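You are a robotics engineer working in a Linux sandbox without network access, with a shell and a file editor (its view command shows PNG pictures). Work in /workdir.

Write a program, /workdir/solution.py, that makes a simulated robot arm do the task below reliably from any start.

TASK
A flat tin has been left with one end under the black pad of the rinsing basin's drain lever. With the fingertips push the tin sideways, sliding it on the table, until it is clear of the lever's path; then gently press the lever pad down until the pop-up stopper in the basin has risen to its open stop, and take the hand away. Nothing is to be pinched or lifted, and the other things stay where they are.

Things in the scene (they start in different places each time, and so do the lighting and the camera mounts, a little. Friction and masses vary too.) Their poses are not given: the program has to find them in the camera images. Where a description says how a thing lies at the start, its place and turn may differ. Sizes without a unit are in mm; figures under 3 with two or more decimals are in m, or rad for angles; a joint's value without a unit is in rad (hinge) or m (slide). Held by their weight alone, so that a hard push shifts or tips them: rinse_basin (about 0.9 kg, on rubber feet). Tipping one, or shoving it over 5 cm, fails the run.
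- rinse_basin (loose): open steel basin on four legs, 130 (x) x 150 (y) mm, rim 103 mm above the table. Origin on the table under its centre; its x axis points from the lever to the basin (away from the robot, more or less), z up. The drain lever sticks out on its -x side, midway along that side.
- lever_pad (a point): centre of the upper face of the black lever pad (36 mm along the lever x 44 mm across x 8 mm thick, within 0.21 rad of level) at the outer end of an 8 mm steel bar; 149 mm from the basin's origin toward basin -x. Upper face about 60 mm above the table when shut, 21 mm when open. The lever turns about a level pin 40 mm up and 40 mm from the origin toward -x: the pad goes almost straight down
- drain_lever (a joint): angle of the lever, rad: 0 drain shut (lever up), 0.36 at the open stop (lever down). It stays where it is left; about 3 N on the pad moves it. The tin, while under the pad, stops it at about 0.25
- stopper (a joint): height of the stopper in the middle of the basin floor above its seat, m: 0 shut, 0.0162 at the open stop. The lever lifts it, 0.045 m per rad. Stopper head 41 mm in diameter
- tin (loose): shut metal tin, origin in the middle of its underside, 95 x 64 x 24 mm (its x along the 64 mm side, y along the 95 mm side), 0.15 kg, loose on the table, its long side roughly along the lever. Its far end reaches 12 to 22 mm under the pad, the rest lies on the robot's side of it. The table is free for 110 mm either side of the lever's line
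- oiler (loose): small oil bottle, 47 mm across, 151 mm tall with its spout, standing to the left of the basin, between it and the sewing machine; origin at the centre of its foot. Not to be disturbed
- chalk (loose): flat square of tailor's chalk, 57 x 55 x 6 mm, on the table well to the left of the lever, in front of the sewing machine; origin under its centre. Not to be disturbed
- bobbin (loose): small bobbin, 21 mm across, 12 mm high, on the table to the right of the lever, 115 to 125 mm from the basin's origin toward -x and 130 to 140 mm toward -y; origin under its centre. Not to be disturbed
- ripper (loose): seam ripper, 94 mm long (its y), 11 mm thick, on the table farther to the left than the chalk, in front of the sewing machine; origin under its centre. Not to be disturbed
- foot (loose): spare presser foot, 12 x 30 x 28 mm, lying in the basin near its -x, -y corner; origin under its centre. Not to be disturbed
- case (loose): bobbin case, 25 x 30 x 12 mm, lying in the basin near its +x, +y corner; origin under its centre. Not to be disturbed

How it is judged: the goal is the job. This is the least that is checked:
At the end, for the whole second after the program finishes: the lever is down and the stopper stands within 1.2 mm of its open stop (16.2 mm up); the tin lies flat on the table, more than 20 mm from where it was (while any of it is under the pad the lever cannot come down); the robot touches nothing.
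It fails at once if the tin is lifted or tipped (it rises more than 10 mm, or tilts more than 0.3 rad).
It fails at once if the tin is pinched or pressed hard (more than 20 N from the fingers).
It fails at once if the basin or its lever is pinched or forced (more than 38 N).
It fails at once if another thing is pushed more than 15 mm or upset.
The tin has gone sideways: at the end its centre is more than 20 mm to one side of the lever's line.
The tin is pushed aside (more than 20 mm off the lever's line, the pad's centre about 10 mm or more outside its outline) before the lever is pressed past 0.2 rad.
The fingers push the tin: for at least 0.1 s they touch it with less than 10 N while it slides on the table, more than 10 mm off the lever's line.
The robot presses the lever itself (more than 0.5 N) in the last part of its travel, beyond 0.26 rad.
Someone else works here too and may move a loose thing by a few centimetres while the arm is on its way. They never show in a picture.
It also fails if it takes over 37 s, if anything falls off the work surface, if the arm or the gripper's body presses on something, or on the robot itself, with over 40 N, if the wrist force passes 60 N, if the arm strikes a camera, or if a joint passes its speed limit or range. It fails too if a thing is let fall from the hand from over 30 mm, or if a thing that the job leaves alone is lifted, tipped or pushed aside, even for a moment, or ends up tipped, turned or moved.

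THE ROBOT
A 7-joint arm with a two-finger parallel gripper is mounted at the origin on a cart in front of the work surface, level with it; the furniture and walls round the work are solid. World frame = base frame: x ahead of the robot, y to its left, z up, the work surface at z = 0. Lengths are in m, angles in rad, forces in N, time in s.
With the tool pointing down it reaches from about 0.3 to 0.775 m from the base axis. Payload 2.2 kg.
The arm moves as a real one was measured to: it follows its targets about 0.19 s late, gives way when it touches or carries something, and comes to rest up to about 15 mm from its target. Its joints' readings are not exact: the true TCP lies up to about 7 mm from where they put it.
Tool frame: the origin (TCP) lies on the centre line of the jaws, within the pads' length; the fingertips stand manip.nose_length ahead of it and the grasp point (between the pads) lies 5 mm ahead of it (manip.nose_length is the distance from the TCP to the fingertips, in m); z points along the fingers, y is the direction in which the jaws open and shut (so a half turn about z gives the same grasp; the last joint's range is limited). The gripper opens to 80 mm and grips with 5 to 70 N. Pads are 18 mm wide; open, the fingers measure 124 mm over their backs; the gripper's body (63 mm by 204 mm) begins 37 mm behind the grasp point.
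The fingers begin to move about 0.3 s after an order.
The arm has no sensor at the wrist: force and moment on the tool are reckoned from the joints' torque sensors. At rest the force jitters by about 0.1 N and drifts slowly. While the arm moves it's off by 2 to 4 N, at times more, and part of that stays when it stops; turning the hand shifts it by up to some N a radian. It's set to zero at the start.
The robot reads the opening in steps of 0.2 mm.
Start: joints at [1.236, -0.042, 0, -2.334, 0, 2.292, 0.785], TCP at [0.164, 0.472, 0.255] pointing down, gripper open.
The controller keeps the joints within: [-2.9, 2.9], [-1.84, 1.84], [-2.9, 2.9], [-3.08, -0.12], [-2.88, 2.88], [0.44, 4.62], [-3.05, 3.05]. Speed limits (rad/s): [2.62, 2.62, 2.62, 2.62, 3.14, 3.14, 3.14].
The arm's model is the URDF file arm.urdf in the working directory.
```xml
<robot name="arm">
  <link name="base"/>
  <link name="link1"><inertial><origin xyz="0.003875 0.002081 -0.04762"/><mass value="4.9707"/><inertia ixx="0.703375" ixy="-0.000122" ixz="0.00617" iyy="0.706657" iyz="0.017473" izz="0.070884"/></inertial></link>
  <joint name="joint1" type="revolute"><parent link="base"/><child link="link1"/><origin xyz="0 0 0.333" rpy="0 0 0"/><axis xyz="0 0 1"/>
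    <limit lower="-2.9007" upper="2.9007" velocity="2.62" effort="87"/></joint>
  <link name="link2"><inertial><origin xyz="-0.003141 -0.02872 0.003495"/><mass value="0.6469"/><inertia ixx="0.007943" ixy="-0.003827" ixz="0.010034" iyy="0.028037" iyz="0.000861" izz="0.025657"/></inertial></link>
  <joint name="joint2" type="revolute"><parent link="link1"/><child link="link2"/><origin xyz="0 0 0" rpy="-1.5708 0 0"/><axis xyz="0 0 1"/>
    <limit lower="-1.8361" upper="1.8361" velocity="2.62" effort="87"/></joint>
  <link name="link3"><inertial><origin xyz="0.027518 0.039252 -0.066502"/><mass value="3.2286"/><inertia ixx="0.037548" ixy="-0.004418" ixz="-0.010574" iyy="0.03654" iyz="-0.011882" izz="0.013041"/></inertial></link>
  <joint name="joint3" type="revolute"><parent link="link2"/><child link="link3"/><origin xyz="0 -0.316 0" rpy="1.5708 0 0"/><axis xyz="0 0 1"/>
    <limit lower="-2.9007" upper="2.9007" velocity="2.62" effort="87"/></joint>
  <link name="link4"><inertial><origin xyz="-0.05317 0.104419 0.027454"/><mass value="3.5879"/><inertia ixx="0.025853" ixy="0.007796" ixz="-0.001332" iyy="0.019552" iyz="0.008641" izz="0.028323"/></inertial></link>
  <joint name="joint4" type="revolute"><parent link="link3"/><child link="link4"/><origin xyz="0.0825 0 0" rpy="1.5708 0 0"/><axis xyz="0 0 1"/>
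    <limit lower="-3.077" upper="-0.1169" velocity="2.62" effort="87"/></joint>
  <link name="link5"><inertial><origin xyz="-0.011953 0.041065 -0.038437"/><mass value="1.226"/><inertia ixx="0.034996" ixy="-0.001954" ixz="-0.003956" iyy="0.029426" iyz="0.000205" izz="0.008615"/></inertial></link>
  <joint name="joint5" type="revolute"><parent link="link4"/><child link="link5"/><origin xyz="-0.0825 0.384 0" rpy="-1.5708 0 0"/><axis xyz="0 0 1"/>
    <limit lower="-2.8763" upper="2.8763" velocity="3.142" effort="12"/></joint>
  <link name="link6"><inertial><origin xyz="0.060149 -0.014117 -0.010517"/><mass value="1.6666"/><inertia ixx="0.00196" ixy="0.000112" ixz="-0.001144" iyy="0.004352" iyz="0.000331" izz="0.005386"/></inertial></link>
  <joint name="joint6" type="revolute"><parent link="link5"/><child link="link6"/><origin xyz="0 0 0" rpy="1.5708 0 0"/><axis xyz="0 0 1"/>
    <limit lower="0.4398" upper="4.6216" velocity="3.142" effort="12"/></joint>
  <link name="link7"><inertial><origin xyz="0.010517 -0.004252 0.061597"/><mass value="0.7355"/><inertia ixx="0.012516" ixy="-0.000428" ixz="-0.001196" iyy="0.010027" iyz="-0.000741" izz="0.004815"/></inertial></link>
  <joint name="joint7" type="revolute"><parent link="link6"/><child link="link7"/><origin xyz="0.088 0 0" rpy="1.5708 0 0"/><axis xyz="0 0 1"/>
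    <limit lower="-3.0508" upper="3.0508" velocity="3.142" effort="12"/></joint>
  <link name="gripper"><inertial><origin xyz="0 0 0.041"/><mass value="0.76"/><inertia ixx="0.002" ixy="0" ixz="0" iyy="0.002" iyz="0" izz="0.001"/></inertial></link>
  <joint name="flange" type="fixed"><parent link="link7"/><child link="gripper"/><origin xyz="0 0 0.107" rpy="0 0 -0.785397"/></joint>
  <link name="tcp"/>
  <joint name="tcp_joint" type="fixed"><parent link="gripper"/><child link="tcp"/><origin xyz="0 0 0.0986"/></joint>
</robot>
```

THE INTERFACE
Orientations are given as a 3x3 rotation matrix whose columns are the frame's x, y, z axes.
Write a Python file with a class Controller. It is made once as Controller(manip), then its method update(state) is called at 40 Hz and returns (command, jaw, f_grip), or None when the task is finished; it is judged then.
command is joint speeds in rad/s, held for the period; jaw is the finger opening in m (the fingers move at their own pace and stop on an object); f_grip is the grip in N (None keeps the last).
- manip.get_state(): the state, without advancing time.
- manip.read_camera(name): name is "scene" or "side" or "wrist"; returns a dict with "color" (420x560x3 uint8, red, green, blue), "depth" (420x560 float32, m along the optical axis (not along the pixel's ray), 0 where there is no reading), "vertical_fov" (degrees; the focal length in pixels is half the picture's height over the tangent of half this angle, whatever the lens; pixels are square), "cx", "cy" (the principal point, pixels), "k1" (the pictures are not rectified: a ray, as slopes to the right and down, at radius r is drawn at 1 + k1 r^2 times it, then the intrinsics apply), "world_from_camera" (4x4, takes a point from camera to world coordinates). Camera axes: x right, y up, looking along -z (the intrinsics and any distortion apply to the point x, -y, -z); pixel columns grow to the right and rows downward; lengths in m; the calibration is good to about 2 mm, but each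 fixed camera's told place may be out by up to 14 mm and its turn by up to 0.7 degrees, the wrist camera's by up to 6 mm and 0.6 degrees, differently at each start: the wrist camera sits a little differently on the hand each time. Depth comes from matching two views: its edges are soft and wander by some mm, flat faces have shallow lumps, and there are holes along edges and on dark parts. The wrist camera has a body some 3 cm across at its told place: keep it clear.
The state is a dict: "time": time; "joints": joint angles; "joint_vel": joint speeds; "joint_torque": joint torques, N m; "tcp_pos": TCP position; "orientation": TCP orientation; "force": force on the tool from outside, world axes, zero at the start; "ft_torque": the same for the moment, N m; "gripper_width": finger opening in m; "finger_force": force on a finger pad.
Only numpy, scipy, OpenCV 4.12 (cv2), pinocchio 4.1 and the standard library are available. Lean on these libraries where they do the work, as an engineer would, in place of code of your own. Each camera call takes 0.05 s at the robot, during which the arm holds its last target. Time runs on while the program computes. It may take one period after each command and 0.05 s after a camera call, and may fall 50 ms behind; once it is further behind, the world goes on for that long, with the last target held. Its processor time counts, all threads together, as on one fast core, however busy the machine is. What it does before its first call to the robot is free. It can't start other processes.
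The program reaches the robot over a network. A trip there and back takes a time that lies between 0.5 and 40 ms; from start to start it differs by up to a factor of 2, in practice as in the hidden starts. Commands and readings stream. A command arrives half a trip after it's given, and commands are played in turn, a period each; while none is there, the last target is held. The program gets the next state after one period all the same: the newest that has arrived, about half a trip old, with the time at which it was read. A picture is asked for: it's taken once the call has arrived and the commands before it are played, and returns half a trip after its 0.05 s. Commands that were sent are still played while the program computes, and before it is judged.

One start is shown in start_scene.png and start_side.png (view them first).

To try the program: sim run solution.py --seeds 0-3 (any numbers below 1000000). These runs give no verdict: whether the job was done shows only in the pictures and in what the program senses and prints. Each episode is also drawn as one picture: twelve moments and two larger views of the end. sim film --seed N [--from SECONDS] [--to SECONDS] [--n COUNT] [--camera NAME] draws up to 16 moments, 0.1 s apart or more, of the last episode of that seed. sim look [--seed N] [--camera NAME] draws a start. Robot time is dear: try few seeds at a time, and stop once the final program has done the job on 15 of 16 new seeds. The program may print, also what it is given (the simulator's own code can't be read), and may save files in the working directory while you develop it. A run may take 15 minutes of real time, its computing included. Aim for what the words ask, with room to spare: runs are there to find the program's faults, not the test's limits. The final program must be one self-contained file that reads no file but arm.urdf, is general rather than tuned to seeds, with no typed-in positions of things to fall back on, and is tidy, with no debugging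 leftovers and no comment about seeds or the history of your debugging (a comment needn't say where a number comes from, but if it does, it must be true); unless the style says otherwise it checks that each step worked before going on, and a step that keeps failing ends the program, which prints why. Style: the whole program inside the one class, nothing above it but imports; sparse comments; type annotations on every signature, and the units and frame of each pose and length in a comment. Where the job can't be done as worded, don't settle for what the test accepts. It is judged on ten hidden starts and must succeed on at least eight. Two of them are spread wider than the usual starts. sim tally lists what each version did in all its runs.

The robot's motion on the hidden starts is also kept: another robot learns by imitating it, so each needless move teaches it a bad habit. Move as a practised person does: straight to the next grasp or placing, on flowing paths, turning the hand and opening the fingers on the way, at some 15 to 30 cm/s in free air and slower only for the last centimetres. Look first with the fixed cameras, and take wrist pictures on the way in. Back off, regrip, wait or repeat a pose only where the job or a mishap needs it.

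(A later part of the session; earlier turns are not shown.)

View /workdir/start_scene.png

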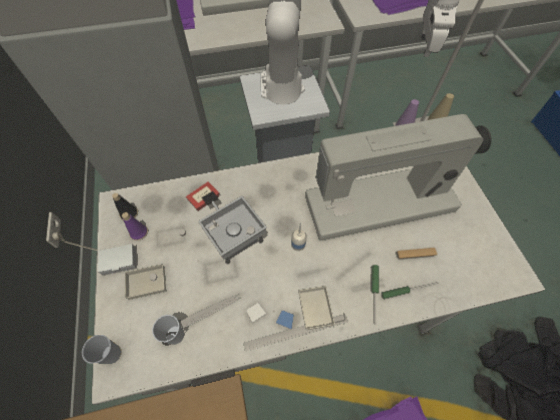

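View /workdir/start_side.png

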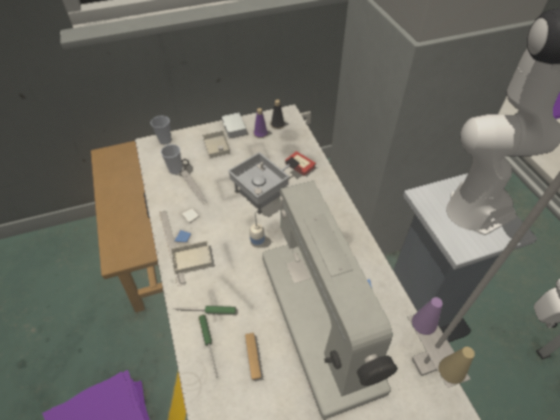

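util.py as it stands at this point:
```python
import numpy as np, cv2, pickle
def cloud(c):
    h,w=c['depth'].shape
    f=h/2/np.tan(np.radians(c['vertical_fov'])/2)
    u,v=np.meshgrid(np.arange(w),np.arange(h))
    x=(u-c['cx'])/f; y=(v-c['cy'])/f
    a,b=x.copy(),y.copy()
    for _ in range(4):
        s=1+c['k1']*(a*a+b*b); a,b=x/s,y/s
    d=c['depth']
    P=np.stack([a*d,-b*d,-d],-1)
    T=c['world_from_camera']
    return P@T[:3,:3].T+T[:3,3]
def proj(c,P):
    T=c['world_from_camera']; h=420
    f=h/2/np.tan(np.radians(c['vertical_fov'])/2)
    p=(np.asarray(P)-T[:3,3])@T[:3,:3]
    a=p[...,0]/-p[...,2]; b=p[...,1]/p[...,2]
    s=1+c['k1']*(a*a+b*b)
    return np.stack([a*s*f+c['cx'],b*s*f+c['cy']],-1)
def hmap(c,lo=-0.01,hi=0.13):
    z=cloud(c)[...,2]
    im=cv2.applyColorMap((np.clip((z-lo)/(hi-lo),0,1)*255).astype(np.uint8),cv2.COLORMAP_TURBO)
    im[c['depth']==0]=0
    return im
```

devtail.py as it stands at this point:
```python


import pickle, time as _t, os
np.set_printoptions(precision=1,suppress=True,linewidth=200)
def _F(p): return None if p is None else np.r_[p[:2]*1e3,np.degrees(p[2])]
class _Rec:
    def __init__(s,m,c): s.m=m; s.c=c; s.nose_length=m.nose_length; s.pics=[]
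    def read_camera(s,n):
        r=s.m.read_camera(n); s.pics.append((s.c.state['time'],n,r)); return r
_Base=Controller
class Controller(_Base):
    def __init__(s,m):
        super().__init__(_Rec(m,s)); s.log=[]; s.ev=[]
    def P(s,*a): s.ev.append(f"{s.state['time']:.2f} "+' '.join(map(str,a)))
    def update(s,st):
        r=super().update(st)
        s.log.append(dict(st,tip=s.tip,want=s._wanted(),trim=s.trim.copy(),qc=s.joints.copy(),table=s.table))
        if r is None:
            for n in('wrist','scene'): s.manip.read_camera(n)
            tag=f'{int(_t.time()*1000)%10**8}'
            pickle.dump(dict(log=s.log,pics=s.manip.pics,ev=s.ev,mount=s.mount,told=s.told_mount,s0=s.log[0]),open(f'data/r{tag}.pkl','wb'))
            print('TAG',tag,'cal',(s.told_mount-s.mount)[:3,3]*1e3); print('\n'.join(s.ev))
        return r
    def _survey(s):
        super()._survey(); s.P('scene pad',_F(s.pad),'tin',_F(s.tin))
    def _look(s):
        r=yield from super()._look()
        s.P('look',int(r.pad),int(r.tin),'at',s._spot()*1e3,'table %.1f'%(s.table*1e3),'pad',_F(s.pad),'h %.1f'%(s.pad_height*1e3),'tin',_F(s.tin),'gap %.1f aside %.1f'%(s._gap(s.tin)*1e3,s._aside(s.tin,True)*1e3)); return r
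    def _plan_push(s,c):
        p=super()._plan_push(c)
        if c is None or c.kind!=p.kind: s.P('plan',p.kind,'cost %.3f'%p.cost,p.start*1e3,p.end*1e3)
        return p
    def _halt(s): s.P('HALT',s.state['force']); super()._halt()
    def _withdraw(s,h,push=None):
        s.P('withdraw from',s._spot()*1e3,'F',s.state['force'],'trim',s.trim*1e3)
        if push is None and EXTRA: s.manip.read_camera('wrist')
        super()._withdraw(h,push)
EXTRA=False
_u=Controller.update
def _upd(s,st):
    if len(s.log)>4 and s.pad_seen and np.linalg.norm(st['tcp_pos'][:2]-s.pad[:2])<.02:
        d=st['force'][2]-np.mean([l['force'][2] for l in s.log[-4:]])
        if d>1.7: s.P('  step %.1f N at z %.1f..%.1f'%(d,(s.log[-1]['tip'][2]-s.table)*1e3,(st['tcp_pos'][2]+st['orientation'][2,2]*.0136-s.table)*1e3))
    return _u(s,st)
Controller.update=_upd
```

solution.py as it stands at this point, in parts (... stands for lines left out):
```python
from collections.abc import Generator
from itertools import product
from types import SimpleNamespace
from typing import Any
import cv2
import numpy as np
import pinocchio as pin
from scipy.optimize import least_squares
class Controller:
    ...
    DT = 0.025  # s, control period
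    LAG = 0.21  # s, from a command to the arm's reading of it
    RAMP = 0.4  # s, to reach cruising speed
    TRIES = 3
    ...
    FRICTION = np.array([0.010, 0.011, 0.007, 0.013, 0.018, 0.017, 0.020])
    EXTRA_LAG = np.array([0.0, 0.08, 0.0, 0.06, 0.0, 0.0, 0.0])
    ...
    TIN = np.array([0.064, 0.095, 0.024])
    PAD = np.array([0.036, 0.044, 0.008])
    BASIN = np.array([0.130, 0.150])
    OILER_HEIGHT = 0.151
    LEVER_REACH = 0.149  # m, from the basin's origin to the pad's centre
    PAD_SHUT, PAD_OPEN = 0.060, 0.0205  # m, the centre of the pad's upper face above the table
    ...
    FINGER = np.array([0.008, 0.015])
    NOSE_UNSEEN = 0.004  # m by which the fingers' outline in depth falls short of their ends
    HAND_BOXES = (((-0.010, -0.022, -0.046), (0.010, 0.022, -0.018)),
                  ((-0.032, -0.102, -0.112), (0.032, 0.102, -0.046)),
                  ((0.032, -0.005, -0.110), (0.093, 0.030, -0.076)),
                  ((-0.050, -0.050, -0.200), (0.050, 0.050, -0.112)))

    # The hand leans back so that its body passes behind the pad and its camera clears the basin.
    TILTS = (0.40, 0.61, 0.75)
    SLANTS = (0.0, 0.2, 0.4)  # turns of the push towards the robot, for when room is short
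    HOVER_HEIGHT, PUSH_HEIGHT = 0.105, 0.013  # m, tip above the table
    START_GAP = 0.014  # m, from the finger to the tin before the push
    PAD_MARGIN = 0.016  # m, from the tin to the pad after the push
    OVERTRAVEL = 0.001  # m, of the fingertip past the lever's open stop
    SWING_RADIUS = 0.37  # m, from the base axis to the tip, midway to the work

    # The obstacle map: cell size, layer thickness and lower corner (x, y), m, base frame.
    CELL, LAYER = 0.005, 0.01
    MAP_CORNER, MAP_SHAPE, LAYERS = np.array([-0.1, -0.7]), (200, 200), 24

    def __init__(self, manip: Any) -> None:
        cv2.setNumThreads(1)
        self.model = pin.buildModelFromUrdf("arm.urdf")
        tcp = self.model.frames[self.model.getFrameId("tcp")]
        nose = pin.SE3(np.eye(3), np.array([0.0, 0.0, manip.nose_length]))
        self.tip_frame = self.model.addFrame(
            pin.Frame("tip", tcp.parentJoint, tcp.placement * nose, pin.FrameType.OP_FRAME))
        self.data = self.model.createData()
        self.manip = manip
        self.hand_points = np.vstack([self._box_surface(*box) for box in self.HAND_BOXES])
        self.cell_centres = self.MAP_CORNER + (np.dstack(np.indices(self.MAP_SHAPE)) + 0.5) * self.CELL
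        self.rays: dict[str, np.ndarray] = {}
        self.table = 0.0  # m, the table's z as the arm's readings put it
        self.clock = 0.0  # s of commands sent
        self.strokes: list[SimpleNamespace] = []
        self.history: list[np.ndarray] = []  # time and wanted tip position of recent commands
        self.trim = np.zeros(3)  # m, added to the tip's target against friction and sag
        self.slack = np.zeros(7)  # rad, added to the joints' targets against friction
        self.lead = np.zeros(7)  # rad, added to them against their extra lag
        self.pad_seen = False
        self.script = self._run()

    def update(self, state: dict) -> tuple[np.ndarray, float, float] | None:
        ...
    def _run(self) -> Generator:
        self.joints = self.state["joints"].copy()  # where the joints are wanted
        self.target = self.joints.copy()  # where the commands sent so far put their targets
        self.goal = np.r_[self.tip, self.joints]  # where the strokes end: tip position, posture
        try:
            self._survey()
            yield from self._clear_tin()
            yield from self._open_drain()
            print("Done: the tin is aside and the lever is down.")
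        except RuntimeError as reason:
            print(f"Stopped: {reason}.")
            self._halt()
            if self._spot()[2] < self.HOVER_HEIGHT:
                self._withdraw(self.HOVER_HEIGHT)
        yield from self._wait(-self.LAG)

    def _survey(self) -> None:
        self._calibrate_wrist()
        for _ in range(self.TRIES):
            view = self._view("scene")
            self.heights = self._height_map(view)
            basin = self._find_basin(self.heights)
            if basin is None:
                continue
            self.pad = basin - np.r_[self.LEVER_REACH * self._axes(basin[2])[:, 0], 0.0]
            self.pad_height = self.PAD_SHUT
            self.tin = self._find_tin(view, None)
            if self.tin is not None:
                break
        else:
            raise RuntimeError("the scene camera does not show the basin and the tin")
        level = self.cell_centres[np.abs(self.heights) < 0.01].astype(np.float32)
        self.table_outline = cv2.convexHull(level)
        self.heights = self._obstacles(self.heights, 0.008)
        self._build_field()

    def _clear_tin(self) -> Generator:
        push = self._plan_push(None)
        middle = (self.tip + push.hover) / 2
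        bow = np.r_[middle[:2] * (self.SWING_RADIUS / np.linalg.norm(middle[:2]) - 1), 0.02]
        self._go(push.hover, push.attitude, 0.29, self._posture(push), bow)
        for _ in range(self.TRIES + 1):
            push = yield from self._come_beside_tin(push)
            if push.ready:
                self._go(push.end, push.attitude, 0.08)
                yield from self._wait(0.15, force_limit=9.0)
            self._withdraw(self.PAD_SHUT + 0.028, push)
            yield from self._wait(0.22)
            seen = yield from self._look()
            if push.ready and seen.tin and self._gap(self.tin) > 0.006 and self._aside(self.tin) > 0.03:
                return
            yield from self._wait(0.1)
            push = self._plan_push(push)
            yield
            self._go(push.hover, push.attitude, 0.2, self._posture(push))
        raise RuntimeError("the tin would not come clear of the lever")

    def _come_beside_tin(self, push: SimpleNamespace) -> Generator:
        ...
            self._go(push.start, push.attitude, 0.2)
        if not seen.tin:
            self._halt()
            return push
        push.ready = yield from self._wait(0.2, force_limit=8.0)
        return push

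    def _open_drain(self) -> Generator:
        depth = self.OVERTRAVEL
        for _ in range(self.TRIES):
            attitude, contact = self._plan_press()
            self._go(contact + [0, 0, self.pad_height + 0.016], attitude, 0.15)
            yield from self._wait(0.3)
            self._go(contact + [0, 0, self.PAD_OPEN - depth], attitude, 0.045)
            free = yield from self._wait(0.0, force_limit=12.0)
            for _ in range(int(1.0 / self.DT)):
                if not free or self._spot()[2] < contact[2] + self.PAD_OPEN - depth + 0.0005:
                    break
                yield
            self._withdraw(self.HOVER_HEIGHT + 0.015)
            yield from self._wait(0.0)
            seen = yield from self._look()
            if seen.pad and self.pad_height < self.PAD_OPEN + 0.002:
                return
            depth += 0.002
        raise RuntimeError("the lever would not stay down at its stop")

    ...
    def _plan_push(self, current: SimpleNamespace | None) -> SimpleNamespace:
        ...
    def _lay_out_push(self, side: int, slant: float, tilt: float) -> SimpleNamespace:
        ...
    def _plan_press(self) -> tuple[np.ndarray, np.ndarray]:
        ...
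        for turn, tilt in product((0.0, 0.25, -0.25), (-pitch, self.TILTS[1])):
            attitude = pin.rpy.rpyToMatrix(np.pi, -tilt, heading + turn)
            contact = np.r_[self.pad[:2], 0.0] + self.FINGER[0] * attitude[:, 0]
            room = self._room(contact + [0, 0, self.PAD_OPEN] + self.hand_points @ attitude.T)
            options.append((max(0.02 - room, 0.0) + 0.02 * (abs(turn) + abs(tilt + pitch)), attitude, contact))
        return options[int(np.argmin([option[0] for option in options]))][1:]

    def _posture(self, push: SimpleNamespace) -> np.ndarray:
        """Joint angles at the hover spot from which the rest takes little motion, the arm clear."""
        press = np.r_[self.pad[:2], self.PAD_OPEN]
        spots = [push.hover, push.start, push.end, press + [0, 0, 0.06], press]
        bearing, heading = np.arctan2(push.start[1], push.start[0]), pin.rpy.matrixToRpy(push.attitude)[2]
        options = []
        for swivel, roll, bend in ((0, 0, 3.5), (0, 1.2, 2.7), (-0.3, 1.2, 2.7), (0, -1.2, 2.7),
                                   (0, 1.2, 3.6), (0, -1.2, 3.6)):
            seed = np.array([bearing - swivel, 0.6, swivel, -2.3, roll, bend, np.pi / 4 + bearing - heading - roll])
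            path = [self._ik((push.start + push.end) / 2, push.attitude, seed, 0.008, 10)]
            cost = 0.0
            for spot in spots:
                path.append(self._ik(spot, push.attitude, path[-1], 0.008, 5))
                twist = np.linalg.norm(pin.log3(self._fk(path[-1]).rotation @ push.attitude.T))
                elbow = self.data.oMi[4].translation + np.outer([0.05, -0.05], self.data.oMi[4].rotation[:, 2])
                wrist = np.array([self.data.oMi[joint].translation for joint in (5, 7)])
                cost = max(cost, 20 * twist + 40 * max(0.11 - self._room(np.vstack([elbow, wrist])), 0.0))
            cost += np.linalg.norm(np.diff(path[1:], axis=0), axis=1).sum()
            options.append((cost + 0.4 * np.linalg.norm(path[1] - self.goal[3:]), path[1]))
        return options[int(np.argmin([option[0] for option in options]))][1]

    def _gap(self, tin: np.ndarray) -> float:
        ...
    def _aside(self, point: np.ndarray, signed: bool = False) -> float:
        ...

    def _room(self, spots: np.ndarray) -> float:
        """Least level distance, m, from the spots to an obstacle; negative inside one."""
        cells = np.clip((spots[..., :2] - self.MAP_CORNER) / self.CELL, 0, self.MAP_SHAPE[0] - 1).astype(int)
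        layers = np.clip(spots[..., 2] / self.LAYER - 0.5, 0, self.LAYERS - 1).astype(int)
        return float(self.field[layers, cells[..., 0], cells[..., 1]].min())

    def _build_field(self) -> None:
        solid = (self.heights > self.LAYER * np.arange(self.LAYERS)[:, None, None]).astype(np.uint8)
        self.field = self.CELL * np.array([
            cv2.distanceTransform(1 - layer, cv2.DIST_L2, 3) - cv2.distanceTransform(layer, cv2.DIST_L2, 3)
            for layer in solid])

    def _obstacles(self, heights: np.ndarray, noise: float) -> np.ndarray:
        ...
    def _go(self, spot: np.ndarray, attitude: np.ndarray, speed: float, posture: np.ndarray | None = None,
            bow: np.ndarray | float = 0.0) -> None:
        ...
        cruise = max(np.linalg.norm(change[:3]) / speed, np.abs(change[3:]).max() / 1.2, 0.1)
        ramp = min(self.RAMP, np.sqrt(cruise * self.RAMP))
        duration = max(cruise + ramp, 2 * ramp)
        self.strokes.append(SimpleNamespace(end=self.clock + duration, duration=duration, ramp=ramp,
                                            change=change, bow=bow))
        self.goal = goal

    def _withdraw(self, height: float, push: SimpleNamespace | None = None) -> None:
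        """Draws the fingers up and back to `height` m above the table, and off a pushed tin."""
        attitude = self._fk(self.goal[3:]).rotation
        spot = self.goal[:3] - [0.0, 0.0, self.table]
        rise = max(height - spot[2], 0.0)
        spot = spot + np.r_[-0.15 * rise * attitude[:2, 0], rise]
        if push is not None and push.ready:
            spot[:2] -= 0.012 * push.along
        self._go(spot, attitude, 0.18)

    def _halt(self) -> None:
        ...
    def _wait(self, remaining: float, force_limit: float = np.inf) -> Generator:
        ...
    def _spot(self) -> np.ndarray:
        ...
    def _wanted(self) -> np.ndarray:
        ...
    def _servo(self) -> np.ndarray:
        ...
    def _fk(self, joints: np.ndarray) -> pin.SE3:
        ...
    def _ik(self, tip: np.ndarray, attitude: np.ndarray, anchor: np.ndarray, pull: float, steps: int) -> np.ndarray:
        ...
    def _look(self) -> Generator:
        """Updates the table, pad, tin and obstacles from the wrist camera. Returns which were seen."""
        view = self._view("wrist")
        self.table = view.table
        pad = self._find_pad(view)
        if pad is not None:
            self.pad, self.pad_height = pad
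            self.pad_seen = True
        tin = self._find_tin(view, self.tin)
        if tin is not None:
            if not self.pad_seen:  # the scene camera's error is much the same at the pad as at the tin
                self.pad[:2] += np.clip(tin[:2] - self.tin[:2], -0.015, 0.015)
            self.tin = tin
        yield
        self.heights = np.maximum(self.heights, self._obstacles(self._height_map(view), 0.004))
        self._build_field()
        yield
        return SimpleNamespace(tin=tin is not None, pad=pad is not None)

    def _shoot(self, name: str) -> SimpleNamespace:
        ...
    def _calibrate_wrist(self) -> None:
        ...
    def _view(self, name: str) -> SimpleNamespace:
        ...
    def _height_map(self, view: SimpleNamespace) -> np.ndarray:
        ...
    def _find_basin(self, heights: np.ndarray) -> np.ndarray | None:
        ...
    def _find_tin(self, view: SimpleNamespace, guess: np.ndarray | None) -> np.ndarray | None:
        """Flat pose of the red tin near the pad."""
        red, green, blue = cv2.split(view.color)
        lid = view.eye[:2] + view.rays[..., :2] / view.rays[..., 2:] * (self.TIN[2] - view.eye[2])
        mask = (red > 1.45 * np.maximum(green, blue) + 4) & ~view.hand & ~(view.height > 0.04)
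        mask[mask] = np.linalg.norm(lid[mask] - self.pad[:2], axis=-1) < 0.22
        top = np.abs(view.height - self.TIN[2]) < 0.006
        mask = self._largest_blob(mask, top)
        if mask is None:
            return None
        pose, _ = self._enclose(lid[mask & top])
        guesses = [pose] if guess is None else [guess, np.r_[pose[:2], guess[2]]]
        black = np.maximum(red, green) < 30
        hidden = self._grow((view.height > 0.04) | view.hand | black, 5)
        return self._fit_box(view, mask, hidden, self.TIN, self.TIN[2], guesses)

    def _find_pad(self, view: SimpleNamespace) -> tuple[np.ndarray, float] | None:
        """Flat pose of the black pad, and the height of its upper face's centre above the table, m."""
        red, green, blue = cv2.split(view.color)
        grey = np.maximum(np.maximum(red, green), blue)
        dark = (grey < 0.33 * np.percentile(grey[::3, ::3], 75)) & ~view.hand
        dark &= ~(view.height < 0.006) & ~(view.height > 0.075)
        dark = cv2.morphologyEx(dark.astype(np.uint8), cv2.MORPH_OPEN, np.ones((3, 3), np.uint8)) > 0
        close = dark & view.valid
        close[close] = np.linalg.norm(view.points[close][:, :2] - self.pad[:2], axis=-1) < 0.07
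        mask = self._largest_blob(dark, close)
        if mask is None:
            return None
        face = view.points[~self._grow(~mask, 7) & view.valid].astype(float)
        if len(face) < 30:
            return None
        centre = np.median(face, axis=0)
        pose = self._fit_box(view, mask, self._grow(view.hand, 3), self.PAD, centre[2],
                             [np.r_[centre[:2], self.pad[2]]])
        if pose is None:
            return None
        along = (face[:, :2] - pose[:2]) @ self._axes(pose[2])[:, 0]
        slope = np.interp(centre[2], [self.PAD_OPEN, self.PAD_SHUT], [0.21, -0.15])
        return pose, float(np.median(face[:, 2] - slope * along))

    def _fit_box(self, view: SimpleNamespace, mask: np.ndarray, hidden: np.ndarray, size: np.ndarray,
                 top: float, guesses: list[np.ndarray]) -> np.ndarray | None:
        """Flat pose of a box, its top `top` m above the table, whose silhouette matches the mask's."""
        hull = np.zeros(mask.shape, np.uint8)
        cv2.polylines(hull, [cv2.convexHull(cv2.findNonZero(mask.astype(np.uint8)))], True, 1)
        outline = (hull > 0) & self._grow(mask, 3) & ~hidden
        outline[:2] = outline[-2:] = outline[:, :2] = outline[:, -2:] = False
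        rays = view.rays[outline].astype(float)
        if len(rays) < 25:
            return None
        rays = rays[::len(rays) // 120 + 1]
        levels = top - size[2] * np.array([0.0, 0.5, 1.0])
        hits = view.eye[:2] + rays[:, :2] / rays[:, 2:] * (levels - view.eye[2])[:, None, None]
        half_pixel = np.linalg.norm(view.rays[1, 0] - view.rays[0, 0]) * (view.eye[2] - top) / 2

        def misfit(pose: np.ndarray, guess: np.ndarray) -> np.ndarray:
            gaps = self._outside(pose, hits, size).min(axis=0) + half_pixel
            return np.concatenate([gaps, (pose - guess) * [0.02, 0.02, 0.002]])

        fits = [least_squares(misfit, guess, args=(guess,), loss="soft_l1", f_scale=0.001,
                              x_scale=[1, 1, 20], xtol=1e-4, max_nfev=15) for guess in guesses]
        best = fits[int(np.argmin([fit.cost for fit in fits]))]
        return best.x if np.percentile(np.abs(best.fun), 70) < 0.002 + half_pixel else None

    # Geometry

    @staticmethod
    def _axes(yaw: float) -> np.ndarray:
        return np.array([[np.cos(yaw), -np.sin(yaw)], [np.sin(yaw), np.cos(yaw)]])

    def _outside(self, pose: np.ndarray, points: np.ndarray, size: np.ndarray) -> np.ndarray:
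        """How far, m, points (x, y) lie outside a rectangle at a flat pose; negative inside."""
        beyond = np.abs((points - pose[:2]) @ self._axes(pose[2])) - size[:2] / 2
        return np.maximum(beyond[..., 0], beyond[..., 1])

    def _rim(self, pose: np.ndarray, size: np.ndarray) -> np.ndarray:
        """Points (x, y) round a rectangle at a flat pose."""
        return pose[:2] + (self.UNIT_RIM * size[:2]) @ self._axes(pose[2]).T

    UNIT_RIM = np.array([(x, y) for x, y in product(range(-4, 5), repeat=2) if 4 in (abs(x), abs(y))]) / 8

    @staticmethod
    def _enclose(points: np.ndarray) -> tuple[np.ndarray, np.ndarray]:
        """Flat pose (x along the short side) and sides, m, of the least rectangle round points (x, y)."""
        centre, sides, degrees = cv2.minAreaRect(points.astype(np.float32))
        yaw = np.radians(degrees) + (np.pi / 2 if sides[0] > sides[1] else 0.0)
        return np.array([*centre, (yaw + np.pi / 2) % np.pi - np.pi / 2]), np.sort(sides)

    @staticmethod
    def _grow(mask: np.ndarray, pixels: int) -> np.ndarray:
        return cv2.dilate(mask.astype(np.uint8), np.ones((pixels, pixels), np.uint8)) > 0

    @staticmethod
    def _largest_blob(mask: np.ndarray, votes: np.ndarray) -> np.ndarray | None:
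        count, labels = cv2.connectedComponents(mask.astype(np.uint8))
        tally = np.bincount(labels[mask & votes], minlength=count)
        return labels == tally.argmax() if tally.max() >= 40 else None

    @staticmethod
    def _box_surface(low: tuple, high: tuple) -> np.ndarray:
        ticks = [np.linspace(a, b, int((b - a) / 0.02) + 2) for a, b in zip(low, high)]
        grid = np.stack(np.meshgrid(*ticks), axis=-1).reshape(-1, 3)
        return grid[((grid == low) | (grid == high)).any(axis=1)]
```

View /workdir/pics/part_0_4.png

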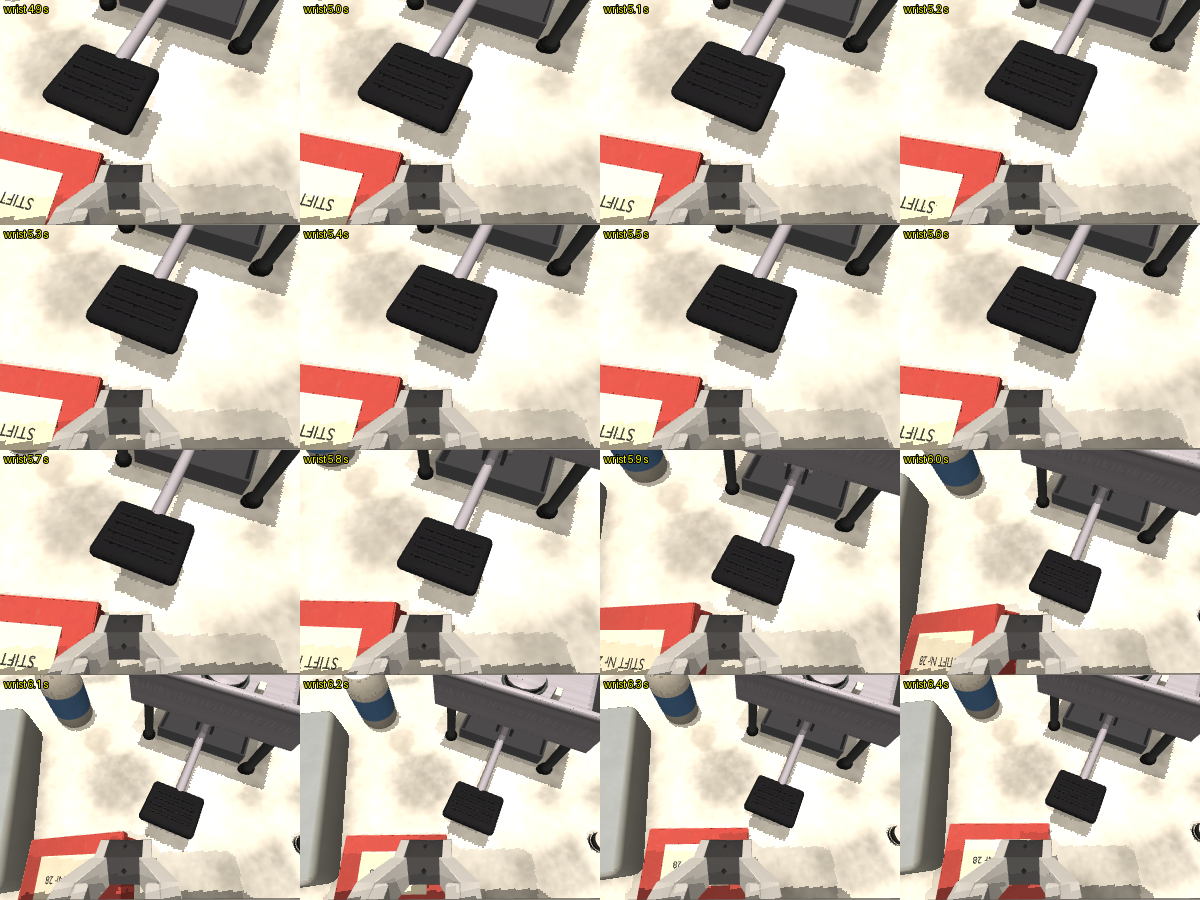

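```bash
cd /workdir; cat > fit.py <<'E'
from util import *
import sys, solution, pinocchio as pin
from scipy.optimize import least_squares
np.set_printoptions(precision=3,suppress=True,linewidth=200)
class M: nose_length=.0136
c=solution.Controller(M()); D=[]
FR=np.array([0.010, 0.011, 0.007, 0.013, 0.018, 0.017, 0.020]);EL=np.array([0.0, 0.08, 0.0, 0.06, 0.0, 0.0, 0.0])
for n in '01234':
    L=pickle.load(open(f'data/run{n}.pkl','rb'))['log']; g=lambda k:np.array([l[k] for l in L]); t=g('time'); q=g('joints'); qc=g('qc'); F=g('force')
    if n!='0':
        sl=np.zeros(7);ld=np.zeros(7);out=[qc[0]]
        for st,x in zip(np.diff(qc,axis=0),qc[1:]): sl=np.clip(sl+3*st,-FR,FR); ld=ld+.5*(EL*st*40-ld); out.append(x+sl+ld)
        qc=np.array(out)
    d=np.c_[[np.interp(t-.21,t,qc[:,i]) for i in range(7)]].T
    z=g('tip')[:,2]; ok=(t>2.2)&((t<5)|(z>.068)|(np.gradient(z)>0.0008))
    gaps=t[1:][np.diff(t)>.03]; ok&=~((t[:,None]>gaps-.08)&(t[:,None]<gaps+.25)).any(1)
    v=g('joint_vel'); a=np.gradient(cv2.blur(v,(1,5)),t,axis=0)
    J=np.array([pin.computeFrameJacobian(c.model,c.data,x,c.tip_frame,pin.LOCAL_WORLD_ALIGNED).copy() for x in q])
    s=np.zeros_like(q)
    for i in range(1,len(q)): s[i]=np.clip(s[i-1]+(q[i]-q[i-1])/.001,-1,1)
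    D.append([x[ok] for x in (d-q,v,a,J,s)])
    e=d-q; mv=(np.abs(v)>.015)&ok[:,None]
    print(n,np.array([np.linalg.lstsq(np.c_[s[:,j],v[:,j],v[:,j]*0+1][mv[:,j]],e[mv[:,j],j],rcond=None)[0] for j in (0,1,3,4,5)]).ravel())
e,v,a,J,s=[np.concatenate(x) for x in zip(*D)]; mov=np.abs(v)>.015
def tip(r): return np.sqrt((np.einsum('nij,nj->ni',J[:,:3],r*mov)**2).mean(0))*1e3
print('current',tip(e-FR*s-EL*v))
r=e*0
for j in range(7):
    A=np.c_[s[:,j],v[:,j],a[:,j],v[:,j]*0+1]; x=np.linalg.lstsq(A[mov[:,j]],e[mov[:,j],j],rcond=None)[0]; r[:,j]=e[:,j]-A@x; print(j,x,r[mov[:,j],j].std())
print('diag',tip(r))
def model(p):
    K=np.diag(np.exp(p[:7]))+np.einsum('nki,k,nkj->nij',J,np.r_[[np.exp(p[7])]*3,[np.exp(p[8])]*3],J)
    return np.linalg.solve(K,(p[9:16]*s+p[16:23]*v)[...,None])[...,0]+p[23]*v
p0=np.r_[np.log([40,30,50,25,35,25,10,400,15]),[.6]*7,[0]*8]
f=least_squares(lambda p:np.r_[(e-model(p))[mov],.01*(p-p0)[:9],.001*(p-p0)[9:]],p0); print(np.exp(f.x[:9]),f.x[9:16],f.x[16:24],tip(e-model(f.x)))
def res(p): 
    r=(e-p[:7]*s-p[7:]*v)*mov; return np.r_[np.einsum('nij,nj->ni',J[:,:3],r).ravel(),.1*r.ravel()]
f=least_squares(res,np.r_[FR,EL]); print(f.x.reshape(2,7),tip(e-f.x[:7]*s-f.x[7:]*v))
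E
python3 fit.py
```

```text
0 [ 0.014 -0.027 -0.002  0.008  0.078 -0.005  0.019  0.059 -0.006  0.023 -0.007  0.005  0.014 -0.01  -0.005]
1 [ 0.017  0.012 -0.008  0.015  0.075 -0.007  0.015  0.064 -0.005  0.019  0.001  0.001  0.023 -0.003 -0.005]
2 [ 0.015  0.017 -0.004  0.013  0.072 -0.007  0.018  0.052 -0.005  0.02  -0.001  0.001  0.019  0.011 -0.004]
3 [ 0.013 -0.022 -0.003  0.012  0.072 -0.005  0.019  0.064 -0.008  0.017  0.006  0.003  0.023 -0.054 -0.002]
4 [ 0.017  0.011 -0.006  0.007  0.085 -0.001  0.019  0.05  -0.006  0.016 -0.001  0.001  0.027 -0.006  0.001]
current [4.413 5.005 4.356]
0 [ 0.013  0.018 -0.002 -0.004] 0.008053721503082678
1 [ 0.011  0.078 -0.002 -0.005] 0.007244591704361148
2 [ 0.007  0.049 -0.004  0.005] 0.0068141645721359455
3 [ 0.018  0.058 -0.003 -0.006] 0.00777970431944357
4 [ 0.018  0.002 -0.004  0.002] 0.006217531727247327
5 [ 0.021 -0.     0.002 -0.001] 0.009712901517021696
6 [ 0.018  0.012 -0.004 -0.001] 0.006848606861949584
diag [3.986 6.015 3.821]
[ 22.842 162.274  45.178  17.332  14.924  22.374   6.17  191.956   3.12 ] [0.478 1.533 0.466 0.485 0.316 0.465 0.137] [ 1.142 17.266  2.596  1.213  0.106  0.497  0.173 -0.019] [2.683 3.462 3.295]
[[0.007 0.009 0.004 0.014 0.01  0.017 0.017]
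 [0.002 0.059 0.008 0.046 0.001 0.009 0.014]] [3.737 4.165 3.126]
```

```bash
cd /workdir; cat > ed.py <<'E'
s=open('solution.py').read()
def rep(a,b):
    global s
    assert s.count(a)>=1,a
    s=s.replace(a,b)
def between(a,b,new):
    global s
    i=s.index(a); j=s.index(b,i); s=s[:i]+new+s[j:]
def save(): open('solution.py','w').write(s)
E
python3 - <<'E'
from ed import *
rep("[0.010, 0.011, 0.007, 0.013, 0.018, 0.017, 0.020]","[0.009, 0.009, 0.005, 0.015, 0.014, 0.017, 0.018]")
rep("[0.0, 0.08, 0.0, 0.06, 0.0, 0.0, 0.0]","[0.0, 0.065, 0.0, 0.05, 0.0, 0.0, 0.0]")
rep("    PAD_MARGIN = 0.016  # m, from the tin to the pad after the push\n","")
rep("OVERTRAVEL = 0.001 ","OVERTRAVEL = 0.0015 ")
rep("push.attitude, 0.29,","push.attitude, 0.27,")
rep("""    UNIT_RIM = np.array([(x, y) for x, y in product(range(-4, 5), repeat=2) if 4 in (abs(x), abs(y))]) / 8

""","")
rep("        self.cell_centres =","        self.unit_rim = np.array([xy for xy in product(range(-8, 9), repeat=2) if 8 in np.abs(xy)]) / 16\n        self.cell_centres =")
between("    def _rim(","    @staticmethod\n    def _enclose",'''    def _rim(self, pose: np.ndarray, size: np.ndarray) -> np.ndarray:
        """Points (x, y) round a rectangle, for each of the flat poses."""
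        x, y = (self.unit_rim * size[:2]).T
        cos, sin = np.cos(pose[..., 2:]), np.sin(pose[..., 2:])
        return pose[..., None, :2] + np.stack([cos * x - sin * y, sin * x + cos * y], axis=-1)

''')
rep("            self._withdraw(self.HOVER_HEIGHT)\n","            self._withdraw()\n")
between("            if push.ready:\n                self._go(push.end","            yield from self._wait(0.1)\n            push = self._plan_push(push)",'''            if push.ready:
                yield from self._slide_tin(push)
            self._rise_behind_pad(push)
            yield from self._wait(0.22)
            seen = yield from self._look()
            clear = self._gap(self.tin) > 0.005 and abs(self._aside(self.tin)) > 0.028
            if push.ready and seen.tin and self.pad_seen and clear:
                return
''')
between("    def _open_drain","    def _posture",'''    def _slide_tin(self, push: SimpleNamespace) -> Generator:
        self._go(push.end, push.attitude, 0.08)
        if not (yield from self._wait(0.1, force_limit=5.0)):
            # Let go of a jammed tin before rising, or the finger would lift it.
            self._go(self._spot() - 0.015 * np.r_[push.along, 0.0], push.attitude, 0.1)
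            yield from self._wait(-self.LAG)
        self.tin = push.outcome

    def _rise_behind_pad(self, push: SimpleNamespace) -> None:
        """Lifts the fingers off the tin and past the pad's outer edge."""
        spot = self.goal[:3] - [0.0, 0.0, self.table]
        lever = self._axes(self.pad[2])[:, 0]
        behind = (self.pad[:2] - spot[:2]) @ lever - self.PAD[0] / 2 - self.FINGER[0]
        back = max(0.012, 2 * (0.022 - behind)) if spot[2] < self.PAD_SHUT else 0.0
        spot[:2] -= back * lever + 0.012 * push.along
        self._go(np.r_[spot[:2], max(spot[2], self.PAD_SHUT + 0.028)], push.attitude, 0.18)

    def _open_drain(self) -> Generator:
        overtravel = self.OVERTRAVEL
        for _ in range(self.TRIES):
            attitude, contact = self._plan_press()
            self._go(contact + [0.0, 0.0, self.pad_height + 0.016], attitude, 0.15)
            yield from self._wait(0.3)
            # The basin rocks at some 5 N on the pad, so the press ends by depth and not by force.
            bottom = contact + [0.0, 0.0, self.PAD_OPEN - overtravel]
            self._go(bottom, attitude, 0.045)
            if (yield from self._wait(0.0, force_limit=12.0)):
                deadline = self.clock + 0.5
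                while self.clock < deadline and self._spot()[2] > bottom[2] + self.OVERTRAVEL + 0.0003:
                    yield
            self._withdraw()
            yield from self._wait(0.0)
            if (yield from self._look()).pad:
                if self.pad_height < self.PAD_OPEN + 0.0025:
                    return
                overtravel += 0.0015
        raise RuntimeError("the lever could not be seen to stay down at its stop")

    # Planning

    def _plan_push(self, current: SimpleNamespace | None) -> SimpleNamespace:
        """The side, slant and tilt that leave the hand and the tin the most room."""
        pushes = [push for side, slant in product((1, -1), self.SLANTS) for push in self._lay_out_pushes(side, slant)]
        costs = [push.cost - (0.02 if current and push.kind == current.kind else 0.0) for push in pushes]
        return pushes[int(np.argmin(costs))]

    def _lay_out_pushes(self, side: int, slant: float) -> Generator:
        """Pushes at the tin's centre from the lever's left (side 1) or right (side -1), one for each tilt."""
        skew = (self.tin[2] - self.pad[2] + np.pi / 4) % (np.pi / 2) - np.pi / 4
        heading = self.pad[2] - side * max(slant, -side * skew)
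        forward, left = self._axes(heading).T
        along = -side * left
        reach = (self.TIN[:2] / 2 / np.maximum(np.abs(along @ self._axes(self.tin[2])), 1e-6)).min()
        contact = self.tin[:2] - reach * along

        # As it slides, the tin swings about the contact until it lies flush against the finger.
        swing = heading - self.pad[2] - skew
        travels = np.arange(0.03, 0.15, 0.004)
        turns = swing * np.minimum(travels / 0.08, 1.0)
        centres = contact + np.outer(travels + reach * np.cos(turns), along) + np.outer(side * reach * np.sin(turns), forward)
        outcomes = np.c_[centres, self.tin[2] + turns]
        rims = self._rim(outcomes, self.TIN)
        tin_room = np.minimum.accumulate(self._room(np.dstack([rims, np.zeros(rims.shape[:2])])))
        edge_room = np.array([cv2.pointPolygonTest(self.table_outline, tuple(centre), True) for centre in centres])
        costs = (self._want(self._gap(outcomes), 0.018) + self._want(-side * self._aside(centres) - 0.025, 0.03)
                 + self._want(tin_room, 0.022) + self._want(edge_room, 0.055) + 0.1 * travels + 0.05 * slant)
        best = int(np.argmin(costs))

        for tilt in self.TILTS:
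            attitude = pin.rpy.rpyToMatrix(np.pi, -tilt, heading)
            ahead = 0.004 + 0.005 * np.tan(tilt) - 0.015 * abs(swing)  # the leaning finger bears behind its tip
            touch = contact - self.FINGER[1] * along + ahead * forward
            start = np.r_[touch - self.START_GAP * along, self.PUSH_HEIGHT]
            end = np.r_[touch + travels[best] * along, self.PUSH_HEIGHT]
            hover = np.r_[start[:2] - 0.01 * forward, self.HOVER_HEIGHT]
            hand = (np.linspace(start, end, 3)[:, None] + self.hand_points @ attitude.T).reshape(-1, 3)
            beside = np.maximum(self._outside(self.pad, hand[:, :2], self.PAD), 0.0)
            pad_room = np.hypot(beside, np.maximum(hand[:, 2] - self.pad_height - 0.004, 0.0)).min()
            cost = (costs[best] + self._want(self._room(hand), 0.035) + self._want(pad_room, 0.01)
                    + 0.03 * tilt + 0.05 * np.linalg.norm(hover - self._spot()))
            yield SimpleNamespace(kind=(side, slant, tilt), attitude=attitude, along=along, hover=hover,
                                  start=start, end=end, outcome=outcomes[best], cost=cost, ready=False)

    def _plan_press(self) -> tuple[np.ndarray, np.ndarray]:
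        """The hand's attitude, and the tip's spot for touching the pad's centre were it at table height."""
        _, pitch, heading = pin.rpy.matrixToRpy(self._fk(self.goal[3:]).rotation)
        options = []
        for turn, tilt in product((0.0, 0.25, -0.25), (-pitch, self.TILTS[1])):
            attitude = pin.rpy.rpyToMatrix(np.pi, -tilt, heading + turn)
            askew = 0.2 * self.FINGER[1] * abs(np.sin(heading + turn - self.pad[2]))  # a corner meets the slope
            contact = np.r_[self.pad[:2], askew] + self.FINGER[0] * attitude[:, 0]
            room = self._room(contact + [0.0, 0.0, self.PAD_OPEN] + self.hand_points @ attitude.T)
            options.append((self._want(room, 0.025) + 0.05 * (abs(turn) + abs(tilt + pitch)), attitude, contact))
        return options[int(np.argmin([option[0] for option in options]))][1:]

''')
between("    def _gap(","    def _build_field",'''    @staticmethod
    def _want(room: np.ndarray, enough: float) -> np.ndarray:
        """The cost of having less room than enough, both in m."""
        return 0.2 * np.maximum(1 - room / enough, 0.0) ** 2

    def _gap(self, tin: np.ndarray) -> np.ndarray:
        """Distance, m, seen from above, from the pad to a tin at each of the flat poses."""
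        return self._outside(self.pad, self._rim(tin, self.TIN), self.PAD).min(axis=-1)

    def _aside(self, points: np.ndarray) -> np.ndarray:
        """How far, m, points (x, y) lie to the left of the lever's line."""
        return (points[..., :2] - self.pad[:2]) @ self._axes(self.pad[2])[:, 1]

    def _room(self, spots: np.ndarray) -> np.ndarray:
        """Least level distance, m, from each set of spots to an obstacle; negative inside one."""
        cells = np.clip((spots[..., :2] - self.MAP_CORNER) / self.CELL, 0, self.MAP_SHAPE[0] - 1).astype(int)
        layers = np.clip(spots[..., 2] / self.LAYER - 0.5, 0, self.LAYERS - 1).astype(int)
        return self.field[layers, cells[..., 0], cells[..., 1]].min(axis=-1)

''')
between("    def _withdraw(","    def _halt",'''    def _withdraw(self) -> None:
        """Draws the fingers up and back, far enough for the wrist camera to see past them."""
        attitude = self._fk(self.goal[3:]).rotation
        spot = self.goal[:3] - [0.0, 0.0, self.table]
        rise = max(self.HOVER_HEIGHT - spot[2], 0.0)
        self._go(spot + rise * attitude[:, 2] / attitude[2, 2] * [0.9, 0.9, 1.0], attitude, 0.18)

''')
rep("""        self.heights = np.maximum(self.heights, self._obstacles(self._height_map(view), 0.004))
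""","""        heights = self._height_map(view)
        renewed = (heights > -0.01) & (self.heights < 0.16)  # taller things reach out of this camera's view
        self.heights = np.where(renewed, self._obstacles(heights, 0.004), self.heights)
""")
between("        pose, _ = self._enclose(lid","        black =",'''        pose, sides = self._enclose(lid[mask & top])
        whole = guess is None or np.abs(sides - self.TIN[:2]).max() < 0.008
        guesses = [pose] if whole else [guess, np.r_[pose[:2], guess[2]]]
''')
between("        dark = (grey < 0.33","        mask = self._largest_blob(dark",'''        raised = (view.height > 0.01) & (view.height < 0.075)
        dark = (grey < 0.6 * np.percentile(grey[::3, ::3], 75)) & (red < 1.3 * np.maximum(green, blue) + 4)
        close = dark & raised
        close[close] = np.linalg.norm(view.points[close][:, :2] - self.pad[:2], axis=-1) < 0.06
        if close.sum() < 40:
            return None
        dark &= (grey < 2.2 * np.percentile(grey[close], 20) + 5) & (raised | ~view.valid) & ~view.hand
        bar = int(0.012 / np.median(view.depth[close]) / self._pixel(view)) | 1  # pixels, wider than the bar
        disc = cv2.getStructuringElement(cv2.MORPH_ELLIPSE, (bar, bar))
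        dark &= self._grow(cv2.morphologyEx(dark.astype(np.uint8), cv2.MORPH_OPEN, disc), 3)
''')
rep("np.linalg.norm(view.rays[1, 0] - view.rays[0, 0]) * (view","self._pixel(view) * (view")
rep("""        best = fits[int(np.argmin([fit.cost for fit in fits]))]
""","""        best = fits[int(np.argmin([fit.cost for fit in fits]))]
""")
rep("""        fits = [least_squares(misfit, guess, args=(guess,), loss="soft_l1", f_scale=0.001,
""","""        leeway = np.array([0.1, 0.1, 0.6])
        fits = [least_squares(misfit, guess, args=(guess,), bounds=(guess - leeway, guess + leeway),
                              loss="soft_l1", f_scale=0.001,
""")
rep("    # Geometry\n",'''    # Geometry

    @staticmethod
    def _pixel(view: SimpleNamespace) -> float:
        """A pixel's size, m, at 1 m depth."""
        return float(np.linalg.norm(view.rays[1, 0] - view.rays[0, 0]))
''')
save()
E
python3 - <<'E'
s=open('/workdir/devtail.py').read()
s=s.replace("s._aside(s.tin,True)","s._aside(s.tin)").replace("def _withdraw(s,h,push=None)","def _withdraw(s)").replace("push is None and EXTRA","EXTRA").replace("_withdraw(h,push)","_withdraw()")
s=s.replace("p.start*1e3,p.end*1e3)","p.start*1e3,p.end*1e3,'exp',_F(p.outcome))")
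s=s.replace("    def _halt","    def _slide_tin(s,p):\n        s.P('slide',p.kind,'cost %.3f'%p.cost,'from',_F(s.tin),'exp',_F(p.outcome),'gap %.1f'%(s._gap(p.outcome)*1e3)); yield from super()._slide_tin(p)\n    def _halt")
open('/workdir/devtail.py','w').write(s)
E
cat > replay.py <<'E'
from util import *
import time, solution, sys
np.set_printoptions(precision=1,suppress=True,linewidth=200)
def F(p): return None if p is None else np.r_[p[:2]*1e3,np.degrees(p[2])]
class M:
    nose_length=0.0136
    def read_camera(s,n): return next(s.it)[2]
for n in sys.argv[1:]:
    R=pickle.load(open(f'data/run{n}.pkl','rb')); m=M(); m.it=iter(R['pics']); c=solution.Controller(m); c.state=st=R['log'][0]
    c.tip=st['tip']; c.goal=np.r_[c.tip,st['joints']]; c._survey(); p=c._plan_push(None); print(n,F(c.pad),F(c.tin),p.kind,round(p.cost,3))
    for k in range(len([x for x in R['pics'] if x[1]=='wrist'])-1):
        if k==3: c.tin=p.outcome
        ts=[time.process_time()];g=c._look()
        try:
            while True: next(g); ts.append(time.process_time())
        except StopIteration as e: r=e.value
        if k<3: p=c._plan_push(p); ts.append(time.process_time())
        print('  ',int(r.pad),int(r.tin),F(c.pad),'%.1f'%(c.pad_height*1e3),F(c.tin),'gap %.1f'%(c._gap(c.tin)*1e3),*((p.kind,round(p.cost,3),F(p.outcome),'gap %.1f'%(c._gap(p.outcome)*1e3)) if k<3 else ()),np.diff(ts)*1e3)
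E
export OMP_NUM_THREADS=1 OPENBLAS_NUM_THREADS=1; python3 replay.py 0 1 2 3 4
```

```text
0 [ 495.6 -333.6   -3.8] [ 450.1 -331.    -1. ] (1, 0.0, 0.4) 0.061
   0 0 [ 495.6 -333.6   -3.8] 60.0 [ 450.1 -331.    -1. ] gap -5.2 (1, 0.0, 0.4) 0.061 [ 441.9 -420.6   -3.8] gap 20.9 [ 4.9 12.8  4.4]
   0 1 [ 502.3 -334.4   -3.8] 60.0 [ 456.7 -331.8   -1.3] gap -5.1 (1, 0.0, 0.4) 0.061 [ 448.7 -421.4   -3.8] gap 20.9 [10.5 14.1  4.5]
   1 1 [ 499.1 -334.9   -1.6] 55.3 [ 455.8 -330.7   -0.7] gap -6.9 (1, 0.0, 0.4) 0.061 [ 452.6 -420.7   -1.6] gap 17.5 [12.8 15.4  4.7]
   1 1 [ 497.  -334.4   -2.4] 55.4 [ 455.4 -423.9    4.3] gap 18.3 [12.6 14.4]
   0 1 [ 497.  -334.4   -2.4] 55.4 [ 454.7 -427.7    3.9] gap 22.3 [12.1 13.9]
   0 1 [ 497.  -334.4   -2.4] 55.4 [ 454.5 -427.3    3.6] gap 22.0 [11.5 14. ]
   1 1 [ 502.  -337.9   -0.3] 21.7 [ 454.3 -424.     4.1] gap 14.5 [12.4 15.5]
1 [ 541.9 -212.6    6.4] [ 489.2 -213.     8.7] (1, 0.0, 0.61) 0.078
   1 1 [ 539.8 -212.3   12.5] 59.2 [ 489.3 -212.9    8.1] gap -1.4 (-1, 0.0, 0.4) 0.062 [ 468.8 -137.7   12.4] gap 18.7 [13.4 13.9  4.5]
   1 1 [ 536.3 -211.     8.4] 59.3 [ 486.3 -208.5    8.7] gap -1.1 (-1, 0.0, 0.4) 0.086 [ 474.6 -131.4    8.7] gap 18.3 [12.3 14.8  4.6]
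   1 1 [ 536.  -210.1    7.6] 59.2 [ 486.1 -207.3    8.5] gap -1.4 (-1, 0.0, 0.4) 0.086 [ 474.5 -130.1    8.5] gap 18.1 [14.8 13.5  4.5]
   1 1 [ 537.5 -210.     8.4] 59.2 [ 485.1 -129.2   -1.8] gap 13.2 [16.8 13.8]
   1 1 [ 538.5 -215.6    9.7] 21.1 [ 482.5 -133.6   -2.4] gap 15.1 [15.4 13.7]
   1 1 [ 539.  -215.4   10.1] 21.3 [ 483.3 -133.7   -3.2] gap 14.6 [11.9 13.4]
2 [ 519.4 -206.7   -8.3] [ 470.5 -205.8  -15.6] (-1, 0.0, 0.4) 0.066
   1 1 [ 525.2 -214.    -6.3] 56.9 [ 478.2 -214.   -13.3] gap -5.9 (-1, 0.0, 0.4) 0.063 [ 482.5 -120.3   -6.3] gap 19.0 [12.5 13.7  4.8]
   1 1 [ 524.6 -214.1   -9.9] 56.7 [ 478.1 -211.2  -14. ] gap -5.3 (-1, 0.0, 0.4) 0.063 [ 491.  -118.2   -9.9] gap 19.2 [11.9 14.8  4.5]
   1 1 [ 524.8 -209.8   -7.5] 56.8 [ 478.3 -207.4  -14.6] gap -6.1 (-1, 0.0, 0.4) 0.067 [ 484.1 -117.8   -7.5] gap 16.4 [13.6 13.7  4.6]
   1 1 [ 525.2 -209.1   -8.3] 56.9 [ 465.4 -118.3   -2. ] gap 17.3 [15.7 13.5]
   1 1 [ 527.2 -210.6   -9.4] 21.7 [ 464.6 -121.8   -2.7] gap 20.9 [15.3 13.7]
   1 1 [ 527.5 -211.5   -8.2] 21.7 [ 464.8 -122.1   -2.6] gap 20.4 [12.1 13.4]
3 [ 525.4 -264.4    7.3] [ 475.6 -277.2   11.6] (1, 0.0, 0.4) 0.058
   0 0 [ 525.4 -264.4    7.3] 60.0 [ 475.6 -277.2   11.6] gap -0.2 (1, 0.0, 0.4) 0.058 [ 482.5 -358.8    7.3] gap 18.6 [ 5.2 12.9  5. ]
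   1 1 [ 526.5 -273.7   12.9] 60.3 [ 479.4 -285.3   13.4] gap -1.6 (1, 0.0, 0.4) 0.059 [ 498.3 -369.2   12.9] gap 17.2 [11.6 14.1  4.6]
   1 1 [ 526.5 -276.9   11.7] 60.4 [ 479.4 -287.    13.1] gap -2.2 (1, 0.0, 0.4) 0.059 [ 496.6 -375.3   11.7] gap 20.7 [13.2 13.3  4.6]
   1 1 [ 525.2 -278.7    7.5] 60.3 [ 493.  -375.6   16.5] gap 17.9 [14.2 13.1]
   1 1 [ 520.1 -276.1   14. ] 19.9 [ 493.  -378.3   16.2] gap 21.9 [15.2 13.5]
   1 1 [ 528.9 -273.1    9.7] 21.7 [ 493.1 -378.4   16.3] gap 24.8 [11.4 13.2]
4 [ 557.  -186.5  -31.1] [ 516.7 -153.2  -25.4] (-1, 0.4, 0.61) 0.216
   0 1 [ 566.3 -183.1  -31.1] 60.0 [ 525.9 -149.8  -24.3] gap -1.5 (-1, 0.4, 0.61) 0.351 [ 524.8 -115.6  -17.4] gap 10.0 [13.1 13.1  4.8]
   1 1 [ 560.8 -181.4  -32.7] 57.3 [ 523.  -148.1  -24.5] gap -4.1 (-1, 0.4, 0.75) 0.338 [ 523.7 -102.   -16. ] gap 11.9 [11.4 14.8  4.6]
   1 1 [ 561.6 -179.7  -31.4] 57.2 [ 523.7 -146.9  -24.3] gap -4.0 (-1, 0.4, 0.75) 0.465 [ 522.9 -108.8  -16.7] gap 9.0 [14.2 13.5  4.5]
   1 0 [ 562.7 -179.7  -30.8] 57.3 [ 522.9 -108.8  -16.7] gap 10.0 [16.7 13.3]
   0 1 [ 562.7 -179.7  -30.8] 57.3 [ 518.6 -103.9   -7.6] gap 10.6 [11.  13.5]
   0 1 [ 562.7 -179.7  -30.8] 57.3 [ 518.9 -104.    -7.4] gap 10.2 [ 9.8 13.6]
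   0 1 [ 562.7 -179.7  -30.8] 57.3 [ 518.9 -104.2   -7.3] gap 10.0 [10.4 13.4]
   1 1 [ 562.  -181.8  -33.4] 21.8 [ 519.8 -104.5   -6.8] gap 9.9 [13.9 13.9]
```

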